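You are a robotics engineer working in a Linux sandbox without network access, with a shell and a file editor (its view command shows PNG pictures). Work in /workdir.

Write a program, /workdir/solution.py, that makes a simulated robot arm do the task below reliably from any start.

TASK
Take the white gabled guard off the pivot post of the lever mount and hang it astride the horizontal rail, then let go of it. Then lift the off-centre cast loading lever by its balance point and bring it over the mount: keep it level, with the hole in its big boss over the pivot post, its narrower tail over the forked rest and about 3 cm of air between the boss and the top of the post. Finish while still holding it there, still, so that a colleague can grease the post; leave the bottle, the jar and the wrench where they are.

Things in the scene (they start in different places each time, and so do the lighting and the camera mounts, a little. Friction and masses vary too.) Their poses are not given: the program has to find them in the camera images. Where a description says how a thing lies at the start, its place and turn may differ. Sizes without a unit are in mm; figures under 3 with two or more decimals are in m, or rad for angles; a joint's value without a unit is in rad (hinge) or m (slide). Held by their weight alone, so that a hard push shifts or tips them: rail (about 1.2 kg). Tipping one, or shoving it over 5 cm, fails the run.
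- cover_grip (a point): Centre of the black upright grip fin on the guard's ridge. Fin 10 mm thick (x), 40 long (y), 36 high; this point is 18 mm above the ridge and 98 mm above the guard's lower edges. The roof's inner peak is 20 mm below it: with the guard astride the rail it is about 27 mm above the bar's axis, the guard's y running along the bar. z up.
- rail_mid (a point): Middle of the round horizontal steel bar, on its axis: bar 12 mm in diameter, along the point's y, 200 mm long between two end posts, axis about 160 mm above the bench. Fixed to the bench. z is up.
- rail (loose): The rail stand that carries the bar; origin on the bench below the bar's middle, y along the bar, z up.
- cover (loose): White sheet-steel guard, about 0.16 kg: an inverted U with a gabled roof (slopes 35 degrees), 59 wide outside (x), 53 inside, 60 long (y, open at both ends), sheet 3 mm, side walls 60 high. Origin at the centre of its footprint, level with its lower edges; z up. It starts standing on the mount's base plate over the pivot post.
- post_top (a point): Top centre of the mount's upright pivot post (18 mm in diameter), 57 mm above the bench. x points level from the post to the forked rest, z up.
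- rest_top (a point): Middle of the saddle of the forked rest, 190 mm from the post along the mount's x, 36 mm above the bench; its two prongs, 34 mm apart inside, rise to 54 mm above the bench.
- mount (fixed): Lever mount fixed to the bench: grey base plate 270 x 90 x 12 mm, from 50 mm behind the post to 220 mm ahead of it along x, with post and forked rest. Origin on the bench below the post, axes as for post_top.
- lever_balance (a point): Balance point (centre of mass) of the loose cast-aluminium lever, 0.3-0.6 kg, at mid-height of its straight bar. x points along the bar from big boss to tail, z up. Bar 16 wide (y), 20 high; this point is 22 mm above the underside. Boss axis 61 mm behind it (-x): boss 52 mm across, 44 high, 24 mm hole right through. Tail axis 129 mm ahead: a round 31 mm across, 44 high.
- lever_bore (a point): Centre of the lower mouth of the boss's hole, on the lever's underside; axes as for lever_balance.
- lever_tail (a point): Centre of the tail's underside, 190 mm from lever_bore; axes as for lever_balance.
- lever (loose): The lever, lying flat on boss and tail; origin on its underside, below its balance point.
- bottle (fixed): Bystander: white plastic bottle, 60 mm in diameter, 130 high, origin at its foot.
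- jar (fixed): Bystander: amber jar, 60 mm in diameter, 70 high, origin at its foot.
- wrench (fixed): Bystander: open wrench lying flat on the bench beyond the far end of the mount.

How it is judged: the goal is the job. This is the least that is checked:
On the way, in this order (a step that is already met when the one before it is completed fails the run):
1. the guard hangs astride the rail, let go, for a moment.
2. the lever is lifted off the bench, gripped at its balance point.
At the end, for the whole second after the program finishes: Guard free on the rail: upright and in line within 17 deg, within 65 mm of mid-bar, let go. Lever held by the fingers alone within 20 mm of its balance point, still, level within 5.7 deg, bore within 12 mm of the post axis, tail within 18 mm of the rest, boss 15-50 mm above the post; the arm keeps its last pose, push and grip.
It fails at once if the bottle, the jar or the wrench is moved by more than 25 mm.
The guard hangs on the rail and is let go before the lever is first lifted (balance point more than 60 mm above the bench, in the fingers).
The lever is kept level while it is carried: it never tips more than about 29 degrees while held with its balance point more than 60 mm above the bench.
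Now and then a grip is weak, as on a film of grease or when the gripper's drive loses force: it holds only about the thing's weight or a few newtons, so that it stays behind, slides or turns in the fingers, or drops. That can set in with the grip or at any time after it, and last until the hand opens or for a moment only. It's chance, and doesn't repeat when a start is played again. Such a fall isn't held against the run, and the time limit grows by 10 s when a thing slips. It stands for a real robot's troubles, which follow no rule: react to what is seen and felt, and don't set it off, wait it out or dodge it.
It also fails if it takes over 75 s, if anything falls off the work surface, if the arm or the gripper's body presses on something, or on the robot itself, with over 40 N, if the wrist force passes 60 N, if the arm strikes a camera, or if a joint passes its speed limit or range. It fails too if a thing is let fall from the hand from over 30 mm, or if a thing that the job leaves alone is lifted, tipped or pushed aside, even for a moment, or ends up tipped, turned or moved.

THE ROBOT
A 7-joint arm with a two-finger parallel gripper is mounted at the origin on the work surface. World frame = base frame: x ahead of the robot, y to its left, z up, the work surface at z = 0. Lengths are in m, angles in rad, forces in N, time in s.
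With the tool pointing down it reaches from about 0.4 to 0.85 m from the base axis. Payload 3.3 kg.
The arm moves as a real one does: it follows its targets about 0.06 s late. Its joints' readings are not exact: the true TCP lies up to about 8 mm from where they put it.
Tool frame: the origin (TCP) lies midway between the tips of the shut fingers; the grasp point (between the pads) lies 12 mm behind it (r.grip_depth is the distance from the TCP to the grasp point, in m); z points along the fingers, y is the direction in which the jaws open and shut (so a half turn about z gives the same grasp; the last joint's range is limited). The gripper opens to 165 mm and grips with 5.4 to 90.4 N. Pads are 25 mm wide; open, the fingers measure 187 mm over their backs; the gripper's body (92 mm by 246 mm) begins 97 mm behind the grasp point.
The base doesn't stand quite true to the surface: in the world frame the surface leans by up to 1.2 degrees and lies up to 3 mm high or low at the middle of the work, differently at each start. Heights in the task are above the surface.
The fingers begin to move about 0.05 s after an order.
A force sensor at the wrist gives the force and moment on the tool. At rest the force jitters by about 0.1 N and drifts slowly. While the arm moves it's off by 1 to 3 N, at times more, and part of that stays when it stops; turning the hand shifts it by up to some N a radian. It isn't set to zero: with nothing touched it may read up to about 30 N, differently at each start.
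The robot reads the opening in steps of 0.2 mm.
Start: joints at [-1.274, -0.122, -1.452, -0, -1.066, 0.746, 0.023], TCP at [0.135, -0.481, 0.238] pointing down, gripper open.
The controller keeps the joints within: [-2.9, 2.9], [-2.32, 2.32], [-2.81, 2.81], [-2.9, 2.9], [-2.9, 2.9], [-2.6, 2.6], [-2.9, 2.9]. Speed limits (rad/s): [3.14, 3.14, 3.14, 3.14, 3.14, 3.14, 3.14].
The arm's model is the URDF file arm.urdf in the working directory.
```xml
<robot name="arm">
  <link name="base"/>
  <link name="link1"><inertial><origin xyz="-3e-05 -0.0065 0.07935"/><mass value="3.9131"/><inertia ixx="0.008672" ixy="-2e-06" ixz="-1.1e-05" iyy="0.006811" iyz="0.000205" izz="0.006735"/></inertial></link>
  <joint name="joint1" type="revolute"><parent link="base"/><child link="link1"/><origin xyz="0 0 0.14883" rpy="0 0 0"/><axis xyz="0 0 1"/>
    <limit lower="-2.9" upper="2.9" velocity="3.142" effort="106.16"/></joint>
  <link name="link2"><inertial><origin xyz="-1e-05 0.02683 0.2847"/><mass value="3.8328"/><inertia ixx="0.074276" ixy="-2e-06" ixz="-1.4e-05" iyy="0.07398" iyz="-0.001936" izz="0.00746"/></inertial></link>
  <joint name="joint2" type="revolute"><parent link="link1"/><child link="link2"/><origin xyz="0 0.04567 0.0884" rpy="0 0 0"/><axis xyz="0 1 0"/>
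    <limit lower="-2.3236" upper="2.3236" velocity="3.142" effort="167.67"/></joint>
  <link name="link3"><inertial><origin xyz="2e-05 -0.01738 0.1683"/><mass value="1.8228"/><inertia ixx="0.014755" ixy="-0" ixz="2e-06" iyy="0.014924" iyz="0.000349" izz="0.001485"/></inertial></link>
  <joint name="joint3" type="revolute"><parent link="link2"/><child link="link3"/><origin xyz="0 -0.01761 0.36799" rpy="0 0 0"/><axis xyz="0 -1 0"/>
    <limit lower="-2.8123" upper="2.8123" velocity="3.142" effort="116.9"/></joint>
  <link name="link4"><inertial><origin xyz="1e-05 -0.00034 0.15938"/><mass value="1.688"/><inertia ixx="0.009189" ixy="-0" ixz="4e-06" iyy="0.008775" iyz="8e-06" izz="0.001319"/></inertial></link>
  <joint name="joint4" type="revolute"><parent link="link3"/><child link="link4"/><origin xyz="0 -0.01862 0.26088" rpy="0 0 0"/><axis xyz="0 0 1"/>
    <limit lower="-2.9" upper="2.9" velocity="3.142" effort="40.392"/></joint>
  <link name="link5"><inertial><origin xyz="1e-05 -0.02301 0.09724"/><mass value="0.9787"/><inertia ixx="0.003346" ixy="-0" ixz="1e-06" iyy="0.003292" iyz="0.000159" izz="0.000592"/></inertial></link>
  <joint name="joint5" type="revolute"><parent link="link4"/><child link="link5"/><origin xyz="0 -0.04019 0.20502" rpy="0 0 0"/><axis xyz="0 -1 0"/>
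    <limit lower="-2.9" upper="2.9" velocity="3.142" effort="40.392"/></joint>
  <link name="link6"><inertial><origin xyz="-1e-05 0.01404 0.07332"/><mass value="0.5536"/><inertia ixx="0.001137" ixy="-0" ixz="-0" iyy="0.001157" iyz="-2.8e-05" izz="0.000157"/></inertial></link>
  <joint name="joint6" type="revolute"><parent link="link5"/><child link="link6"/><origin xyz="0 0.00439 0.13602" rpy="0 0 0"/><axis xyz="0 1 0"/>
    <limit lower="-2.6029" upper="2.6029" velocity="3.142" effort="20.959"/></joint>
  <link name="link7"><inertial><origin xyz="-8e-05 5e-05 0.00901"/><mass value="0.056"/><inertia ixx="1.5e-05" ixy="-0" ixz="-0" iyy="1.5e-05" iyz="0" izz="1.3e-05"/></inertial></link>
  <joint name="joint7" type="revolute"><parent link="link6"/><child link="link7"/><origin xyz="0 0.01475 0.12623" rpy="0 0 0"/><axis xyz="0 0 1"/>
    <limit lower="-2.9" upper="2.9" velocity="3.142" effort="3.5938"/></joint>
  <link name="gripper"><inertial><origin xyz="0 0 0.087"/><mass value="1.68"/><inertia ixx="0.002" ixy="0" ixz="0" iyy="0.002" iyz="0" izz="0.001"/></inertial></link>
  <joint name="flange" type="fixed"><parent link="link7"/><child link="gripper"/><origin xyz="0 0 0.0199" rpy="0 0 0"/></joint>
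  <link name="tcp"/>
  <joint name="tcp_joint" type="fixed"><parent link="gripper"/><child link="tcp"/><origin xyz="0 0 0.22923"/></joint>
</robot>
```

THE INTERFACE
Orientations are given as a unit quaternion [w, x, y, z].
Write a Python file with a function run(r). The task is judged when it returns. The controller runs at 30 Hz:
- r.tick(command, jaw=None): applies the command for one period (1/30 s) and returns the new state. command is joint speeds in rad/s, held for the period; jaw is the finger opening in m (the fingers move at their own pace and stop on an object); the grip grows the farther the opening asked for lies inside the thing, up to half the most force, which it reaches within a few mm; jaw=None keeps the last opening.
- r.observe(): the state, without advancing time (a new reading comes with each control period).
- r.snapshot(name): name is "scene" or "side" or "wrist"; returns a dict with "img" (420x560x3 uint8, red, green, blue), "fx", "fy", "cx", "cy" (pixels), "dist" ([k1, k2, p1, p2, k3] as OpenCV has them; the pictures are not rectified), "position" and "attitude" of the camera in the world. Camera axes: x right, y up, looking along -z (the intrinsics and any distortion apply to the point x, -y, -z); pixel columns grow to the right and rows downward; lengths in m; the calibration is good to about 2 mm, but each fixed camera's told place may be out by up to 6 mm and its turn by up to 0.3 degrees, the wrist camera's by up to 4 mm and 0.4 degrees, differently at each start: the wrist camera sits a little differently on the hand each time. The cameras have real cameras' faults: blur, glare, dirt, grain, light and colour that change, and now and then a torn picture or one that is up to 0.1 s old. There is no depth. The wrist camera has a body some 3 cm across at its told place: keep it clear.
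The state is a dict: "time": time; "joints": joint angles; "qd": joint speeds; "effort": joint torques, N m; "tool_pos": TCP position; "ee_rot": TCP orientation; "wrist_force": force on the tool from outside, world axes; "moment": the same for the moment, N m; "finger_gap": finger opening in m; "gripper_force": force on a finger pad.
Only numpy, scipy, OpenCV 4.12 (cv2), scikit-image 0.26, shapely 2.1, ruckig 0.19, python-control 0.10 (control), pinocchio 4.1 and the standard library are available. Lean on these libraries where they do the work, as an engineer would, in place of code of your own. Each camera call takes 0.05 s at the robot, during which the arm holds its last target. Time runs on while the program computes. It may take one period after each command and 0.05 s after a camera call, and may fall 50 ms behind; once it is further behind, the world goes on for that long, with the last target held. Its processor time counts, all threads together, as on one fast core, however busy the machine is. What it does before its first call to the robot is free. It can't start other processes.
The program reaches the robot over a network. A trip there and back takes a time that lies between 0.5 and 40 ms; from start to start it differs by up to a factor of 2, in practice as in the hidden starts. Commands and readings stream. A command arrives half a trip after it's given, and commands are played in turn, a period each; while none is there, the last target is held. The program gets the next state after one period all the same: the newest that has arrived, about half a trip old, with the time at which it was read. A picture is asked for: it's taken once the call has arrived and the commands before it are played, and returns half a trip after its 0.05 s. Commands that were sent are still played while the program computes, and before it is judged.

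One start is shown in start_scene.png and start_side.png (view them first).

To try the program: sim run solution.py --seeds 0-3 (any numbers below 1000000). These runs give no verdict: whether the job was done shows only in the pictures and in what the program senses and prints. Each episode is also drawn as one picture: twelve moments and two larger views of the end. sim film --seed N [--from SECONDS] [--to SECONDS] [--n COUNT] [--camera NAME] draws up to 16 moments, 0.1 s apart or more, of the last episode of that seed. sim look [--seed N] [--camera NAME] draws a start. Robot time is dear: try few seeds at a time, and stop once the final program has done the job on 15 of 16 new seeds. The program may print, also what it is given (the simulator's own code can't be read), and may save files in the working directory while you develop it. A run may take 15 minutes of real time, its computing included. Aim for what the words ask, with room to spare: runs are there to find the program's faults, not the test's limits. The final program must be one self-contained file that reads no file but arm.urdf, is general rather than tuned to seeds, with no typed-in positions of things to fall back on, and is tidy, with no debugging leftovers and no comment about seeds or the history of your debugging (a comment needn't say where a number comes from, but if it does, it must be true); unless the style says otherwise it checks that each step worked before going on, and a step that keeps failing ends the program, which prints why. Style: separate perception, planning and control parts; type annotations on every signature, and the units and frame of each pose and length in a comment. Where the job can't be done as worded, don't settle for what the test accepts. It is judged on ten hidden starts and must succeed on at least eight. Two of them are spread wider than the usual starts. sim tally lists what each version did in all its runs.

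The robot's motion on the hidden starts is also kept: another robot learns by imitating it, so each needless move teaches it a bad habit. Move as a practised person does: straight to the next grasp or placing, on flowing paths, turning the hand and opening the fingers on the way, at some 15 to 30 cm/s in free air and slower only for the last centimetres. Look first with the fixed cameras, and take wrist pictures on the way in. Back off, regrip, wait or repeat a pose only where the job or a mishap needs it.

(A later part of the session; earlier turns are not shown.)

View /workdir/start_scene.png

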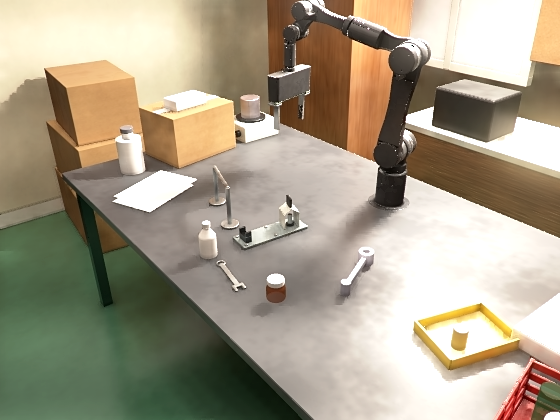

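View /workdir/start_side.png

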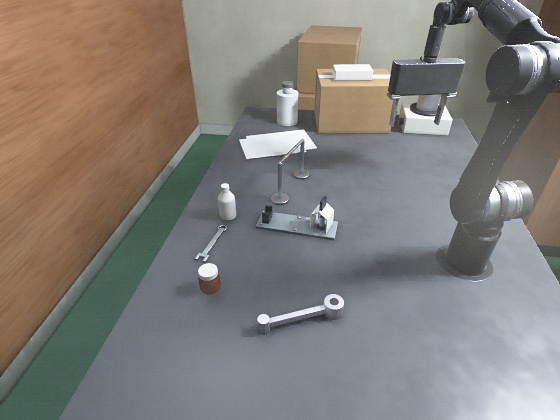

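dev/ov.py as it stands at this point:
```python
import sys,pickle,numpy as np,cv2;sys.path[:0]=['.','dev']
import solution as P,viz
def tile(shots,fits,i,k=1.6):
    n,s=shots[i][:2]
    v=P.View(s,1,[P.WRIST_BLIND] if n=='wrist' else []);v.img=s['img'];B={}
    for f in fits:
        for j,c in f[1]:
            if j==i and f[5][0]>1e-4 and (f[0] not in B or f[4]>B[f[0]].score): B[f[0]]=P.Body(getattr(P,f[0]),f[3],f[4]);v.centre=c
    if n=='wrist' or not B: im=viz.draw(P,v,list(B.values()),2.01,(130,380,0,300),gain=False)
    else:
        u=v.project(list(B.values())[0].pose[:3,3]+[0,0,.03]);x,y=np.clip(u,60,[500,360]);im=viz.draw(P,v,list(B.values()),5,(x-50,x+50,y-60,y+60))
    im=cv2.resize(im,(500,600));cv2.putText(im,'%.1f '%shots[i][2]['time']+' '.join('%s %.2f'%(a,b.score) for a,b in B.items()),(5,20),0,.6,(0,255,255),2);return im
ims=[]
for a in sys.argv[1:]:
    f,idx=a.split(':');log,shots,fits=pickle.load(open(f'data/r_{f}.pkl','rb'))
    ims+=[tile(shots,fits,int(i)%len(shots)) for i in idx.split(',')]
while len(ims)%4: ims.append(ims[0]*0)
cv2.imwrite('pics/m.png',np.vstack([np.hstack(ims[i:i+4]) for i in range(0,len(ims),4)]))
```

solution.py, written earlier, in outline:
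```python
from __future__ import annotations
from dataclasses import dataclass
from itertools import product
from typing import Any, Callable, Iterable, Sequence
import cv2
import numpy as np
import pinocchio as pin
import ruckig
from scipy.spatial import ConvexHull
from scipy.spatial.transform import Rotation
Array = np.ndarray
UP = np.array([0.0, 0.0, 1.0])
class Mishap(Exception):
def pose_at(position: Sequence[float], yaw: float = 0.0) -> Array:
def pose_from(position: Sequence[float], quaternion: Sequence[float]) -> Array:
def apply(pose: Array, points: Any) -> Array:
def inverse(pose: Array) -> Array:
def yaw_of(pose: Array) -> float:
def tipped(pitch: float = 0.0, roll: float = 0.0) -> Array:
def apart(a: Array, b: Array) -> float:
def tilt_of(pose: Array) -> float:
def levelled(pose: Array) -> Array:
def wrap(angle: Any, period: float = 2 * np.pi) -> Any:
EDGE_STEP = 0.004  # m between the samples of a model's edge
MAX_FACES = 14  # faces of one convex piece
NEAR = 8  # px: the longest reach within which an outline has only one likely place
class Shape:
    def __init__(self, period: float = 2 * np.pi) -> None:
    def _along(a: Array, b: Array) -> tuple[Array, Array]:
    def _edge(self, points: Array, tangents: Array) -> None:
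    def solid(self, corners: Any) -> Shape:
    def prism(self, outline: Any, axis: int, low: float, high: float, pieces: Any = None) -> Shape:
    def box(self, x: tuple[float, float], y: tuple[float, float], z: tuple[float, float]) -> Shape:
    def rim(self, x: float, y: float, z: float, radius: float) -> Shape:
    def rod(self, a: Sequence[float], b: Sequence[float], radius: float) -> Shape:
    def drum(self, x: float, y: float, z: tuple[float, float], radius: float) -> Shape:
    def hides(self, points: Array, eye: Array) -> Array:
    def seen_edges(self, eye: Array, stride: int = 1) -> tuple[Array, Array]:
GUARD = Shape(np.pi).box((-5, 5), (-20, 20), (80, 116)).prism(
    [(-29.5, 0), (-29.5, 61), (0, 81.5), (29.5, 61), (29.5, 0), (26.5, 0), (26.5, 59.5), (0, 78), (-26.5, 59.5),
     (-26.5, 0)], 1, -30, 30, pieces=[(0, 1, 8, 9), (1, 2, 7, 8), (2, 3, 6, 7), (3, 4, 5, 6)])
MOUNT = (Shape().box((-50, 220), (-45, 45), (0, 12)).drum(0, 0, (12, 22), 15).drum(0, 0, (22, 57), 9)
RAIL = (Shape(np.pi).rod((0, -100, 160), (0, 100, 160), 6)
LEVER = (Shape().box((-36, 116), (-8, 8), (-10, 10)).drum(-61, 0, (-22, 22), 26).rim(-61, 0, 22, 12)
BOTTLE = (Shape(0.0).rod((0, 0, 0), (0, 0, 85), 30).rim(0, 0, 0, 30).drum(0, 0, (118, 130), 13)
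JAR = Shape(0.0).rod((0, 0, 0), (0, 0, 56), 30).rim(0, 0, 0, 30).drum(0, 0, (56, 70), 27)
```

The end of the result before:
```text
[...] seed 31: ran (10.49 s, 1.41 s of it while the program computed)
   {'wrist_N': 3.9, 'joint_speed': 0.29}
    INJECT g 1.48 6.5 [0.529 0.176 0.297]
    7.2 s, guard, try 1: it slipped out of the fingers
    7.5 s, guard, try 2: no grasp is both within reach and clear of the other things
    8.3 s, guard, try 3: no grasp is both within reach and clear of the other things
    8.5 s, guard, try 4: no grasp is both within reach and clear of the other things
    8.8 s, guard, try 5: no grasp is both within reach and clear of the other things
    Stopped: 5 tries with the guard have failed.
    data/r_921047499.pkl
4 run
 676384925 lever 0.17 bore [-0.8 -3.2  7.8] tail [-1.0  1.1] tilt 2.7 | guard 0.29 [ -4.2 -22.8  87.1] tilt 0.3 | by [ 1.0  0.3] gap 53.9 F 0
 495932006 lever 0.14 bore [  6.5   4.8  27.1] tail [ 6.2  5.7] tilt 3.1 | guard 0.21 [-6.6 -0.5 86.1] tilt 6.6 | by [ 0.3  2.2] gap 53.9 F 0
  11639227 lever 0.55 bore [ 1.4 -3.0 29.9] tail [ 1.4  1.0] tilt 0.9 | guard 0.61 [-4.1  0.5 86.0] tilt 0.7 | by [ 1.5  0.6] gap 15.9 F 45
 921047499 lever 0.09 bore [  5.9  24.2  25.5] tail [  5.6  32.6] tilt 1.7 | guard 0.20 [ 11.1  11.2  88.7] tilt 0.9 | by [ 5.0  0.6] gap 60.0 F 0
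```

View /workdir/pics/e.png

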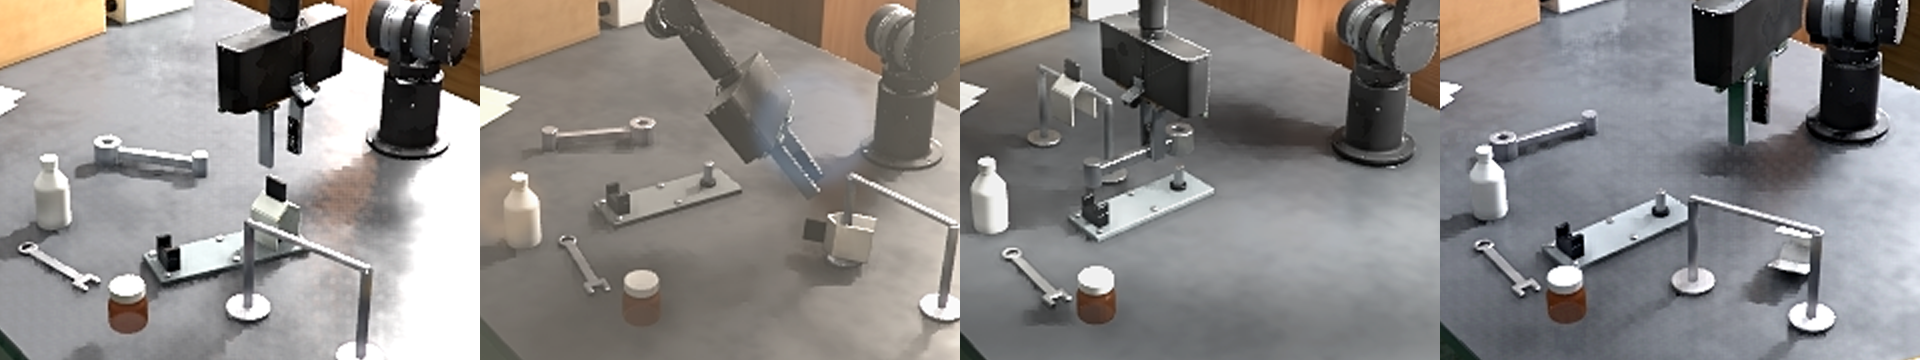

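```bash
cd /workdir; python3 - <<'E'
import pickle,numpy as np,sys
from solution import *
np.set_printoptions(precision=3,suppress=True,linewidth=200)
for f in('676384925','495932006','921047499'):
    log,shots,fits=pickle.load(open(f'data/r_{f}.pkl','rb'));print(f,[(i,s[0]) for i,s in enumerate(shots)][:12])
    for x in fits[:24]: print(x[0],[i for i,_ in x[1]],round(x[4],2),x[3][:3,3],x[3][:3,3]-x[2][:3,3],round(tilt_of(x[3]),2))
E
python3 dev/ov.py 676384925:3,4 495932006:4,5,6,7 921047499:4,5
```

View /workdir/pics/m.png

```text
676384925 [(0, 'wrist'), (1, 'scene'), (2, 'side'), (3, 'wrist'), (4, 'wrist'), (5, 'wrist'), (6, 'scene'), (7, 'side'), (8, 'wrist'), (9, 'wrist'), (10, 'wrist'), (11, 'scene')]
MOUNT [3] 0.39 [0.466 0.125 0.003] [ 0.002 -0.011  0.003] 0.01
MOUNT [4] 0.41 [ 0.469  0.124 -0.002] [ 0.004 -0.012 -0.001] 0.01
MOUNT [5] 0.42 [ 0.468  0.124 -0.   ] [ 0.003 -0.012  0.   ] 0.01
MOUNT [6] 0.59 [ 0.464  0.136 -0.   ] [ 0.  0. -0.] 0.0
MOUNT [7] 0.58 [ 0.464  0.136 -0.   ] [-0. -0.  0.] 0.0
GUARD [6, 7] 0.62 [0.459 0.133 0.012] [-0.001 -0.     0.   ] 0.01
MOUNT [8] 0.41 [0.467 0.125 0.002] [ 0.002 -0.011  0.002] 0.01
MOUNT [9] 0.44 [ 0.469  0.124 -0.002] [ 0.004 -0.012 -0.002] 0.01
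MOUNT [10] 0.43 [ 0.469  0.124 -0.002] [ 0.004 -0.012 -0.002] 0.01
MOUNT [11] 0.59 [ 0.464  0.136 -0.   ] [ 0.  0. -0.] 0.0
MOUNT [12] 0.58 [ 0.464  0.136 -0.   ] [-0. -0.  0.] 0.0
GUARD [11, 12] 0.63 [0.459 0.133 0.012] [-0. -0.  0.] 0.01
MOUNT [13] 0.43 [ 0.468  0.124 -0.002] [ 0.004 -0.012 -0.001] 0.01
MOUNT [14] 0.43 [ 0.469  0.124 -0.002] [ 0.004 -0.012 -0.002] 0.01
MOUNT [15] 0.43 [ 0.469  0.124 -0.002] [ 0.004 -0.012 -0.001] 0.01
MOUNT [16] 0.59 [ 0.464  0.136 -0.   ] [ 0.  0. -0.] 0.0
MOUNT [17] 0.58 [ 0.464  0.136 -0.   ] [-0. -0.  0.] 0.0
GUARD [16, 17] 0.63 [0.459 0.133 0.012] [-0. -0. -0.] 0.02
MOUNT [18] 0.43 [0.467 0.124 0.001] [ 0.003 -0.012  0.001] 0.01
MOUNT [19] 0.43 [ 0.469  0.124 -0.002] [ 0.004 -0.012 -0.002] 0.01
MOUNT [20] 0.43 [ 0.469  0.124 -0.002] [ 0.004 -0.012 -0.002] 0.01
MOUNT [21] 0.58 [ 0.464  0.136 -0.   ] [ 0.  0. -0.] 0.0
MOUNT [22] 0.58 [ 0.464  0.136 -0.   ] [-0. -0.  0.] 0.0
GUARD [21, 22] 0.62 [0.459 0.133 0.012] [-0. -0. -0.] 0.02
495932006 [(0, 'wrist'), (1, 'scene'), (2, 'side'), (3, 'wrist'), (4, 'scene'), (5, 'side'), (6, 'wrist'), (7, 'wrist'), (8, 'wrist'), (9, 'scene'), (10, 'side'), (11, 'wrist')]
MOUNT [3] 0.53 [ 0.411 -0.107  0.006] [-0.001 -0.002  0.006] 0.01
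GUARD [3] 0.32 [ 0.407 -0.116  0.016] [ 0. -0.  0.] 0.02
MOUNT [4] 0.62 [ 0.411 -0.107  0.006] [ 0.  0. -0.] 0.01
MOUNT [5] 0.65 [ 0.411 -0.107  0.006] [ 0.  0. -0.] 0.01
GUARD [4, 5] 0.11 [ 0.395 -0.118  0.013] [-0.011 -0.003 -0.004] 0.02
GUARD [4, 5] 0.39 [ 0.791 -0.157  0.026] [0.019 0.023 0.014] 0.07
GUARD [4, 5] 0.41 [0.352 0.217 0.009] [ 0.006  0.001 -0.003] 0.1
GUARD [4, 5] 0.24 [ 0.772 -0.163  0.011] [ 0.012  0.011 -0.001] 0.08
GUARD [4, 5] 0.26 [ 0.772 -0.189  0.002] [0.006 0.009 0.002] 0.04
GUARD [4, 5] 0.38 [0.351 0.215 0.007] [0.011 0.011 0.007] 0.1
GUARD [4, 5] 0.39 [ 0.788 -0.168  0.014] [ 0.004 -0.     0.014] 0.06
GUARD [4, 5] 0.23 [0.755 0.172 0.036] [0.007 0.01  0.007] 1.65
GUARD [4, 5] 0.23 [0.742 0.177 0.035] [-0.     0.009  0.006] 1.55
GUARD [4, 5] 0.15 [0.766 0.124 0.028] [ 0.012  0.004 -0.002] 1.54
GUARD [4, 5] 0.61 [0.33  0.24  0.035] [0.008 0.012 0.005] 1.51
GUARD [4, 5] 0.16 [ 0.783 -0.153  0.052] [-0.001  0.003  0.022] 1.58
GUARD [4, 5] 0.26 [0.722 0.188 0.034] [0.004 0.014 0.004] 1.49
GUARD [6] 0.24 [0.33  0.238 0.036] [ 0.    -0.002  0.001] 1.51
GUARD [7] 0.25 [0.33  0.24  0.035] [-0.001 -0.    -0.001] 1.5
GUARD [8] 0.27 [0.329 0.24  0.034] [-0.001 -0.    -0.001] 1.5
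MOUNT [9] 0.63 [ 0.411 -0.107  0.006] [ 0.  0. -0.] 0.01
MOUNT [10] 0.68 [ 0.411 -0.107  0.006] [ 0. -0. -0.] 0.01
GUARD [9, 10] 0.62 [0.33  0.24  0.036] [0.    0.001 0.   ] 1.51
GUARD [11] 0.28 [0.329 0.239 0.034] [-0.001 -0.001 -0.001] 1.5
921047499 [(0, 'wrist'), (1, 'scene'), (2, 'side'), (3, 'wrist'), (4, 'scene'), (5, 'side'), (6, 'scene'), (7, 'side'), (8, 'scene'), (9, 'side'), (10, 'scene'), (11, 'side')]
MOUNT [3] 0.68 [0.501 0.023 0.004] [-0.002 -0.003  0.002] 0.01
GUARD [3] 0.42 [0.499 0.011 0.012] [-0.001  0.002  0.   ] 0.02
MOUNT [4] 0.63 [0.501 0.023 0.004] [ 0.  0. -0.] 0.01
MOUNT [5] 0.61 [0.501 0.023 0.004] [-0.  0. -0.] 0.01
GUARD [4, 5] 0.1 [0.506 0.015 0.005] [ 0.006  0.006 -0.008] 0.01
GUARD [4, 5] 0.32 [0.473 0.334 0.004] [ 0.001 -0.008 -0.008] 0.03
GUARD [4, 5] 0.28 [0.526 0.38  0.018] [0.012 0.002 0.006] 0.05
GUARD [4, 5] 0.34 [0.494 0.351 0.025] [-0.008  0.009  0.013] 0.08
GUARD [4, 5] 0.3 [0.475 0.336 0.002] [0.009 0.    0.002] 0.02
GUARD [4, 5] 0.27 [0.518 0.372 0.01 ] [0.004 0.006 0.01 ] 0.03
GUARD [4, 5] 0.03 [ 0.913 -0.286 -0.002] [ 0.003  0.002 -0.002] 0.03
GUARD [4, 5] 0.23 [0.795 0.154 0.037] [-0.001  0.01   0.008] 1.63
GUARD [4, 5] 0.26 [0.407 0.284 0.022] [-0.005 -0.004 -0.007] 1.65
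GUARD [4, 5] 0.29 [ 0.401 -0.352  0.022] [ 0.001 -0.01  -0.008] 1.51
GUARD [4, 5] 0.24 [0.756 0.096 0.039] [0.002 0.012 0.009] 1.6
GUARD [4, 5] 0.29 [0.793 0.155 0.03 ] [0.003 0.005 0.   ] 1.56
GUARD [4, 5] 0.27 [0.758 0.179 0.041] [0.004 0.017 0.011] 1.56
GUARD [4, 5] 0.57 [0.456 0.296 0.058] [0.008 0.008 0.005] 2.01
GUARD [4, 5] 0.37 [ 0.74  -0.554  0.044] [ 0.01   0.004 -0.009] 2.17
GUARD [4, 5] 0.39 [0.58  0.058 0.045] [-0.    -0.002 -0.008] 2.03
MOUNT [6] 0.63 [0.501 0.023 0.004] [ 0.  0. -0.] 0.01
MOUNT [7] 0.64 [0.501 0.023 0.004] [-0.  0. -0.] 0.01
GUARD [6, 7] 0.62 [0.456 0.297 0.058] [0.    0.001 0.001] 2.01
MOUNT [8] 0.63 [0.501 0.023 0.004] [ 0.  0. -0.] 0.01
```

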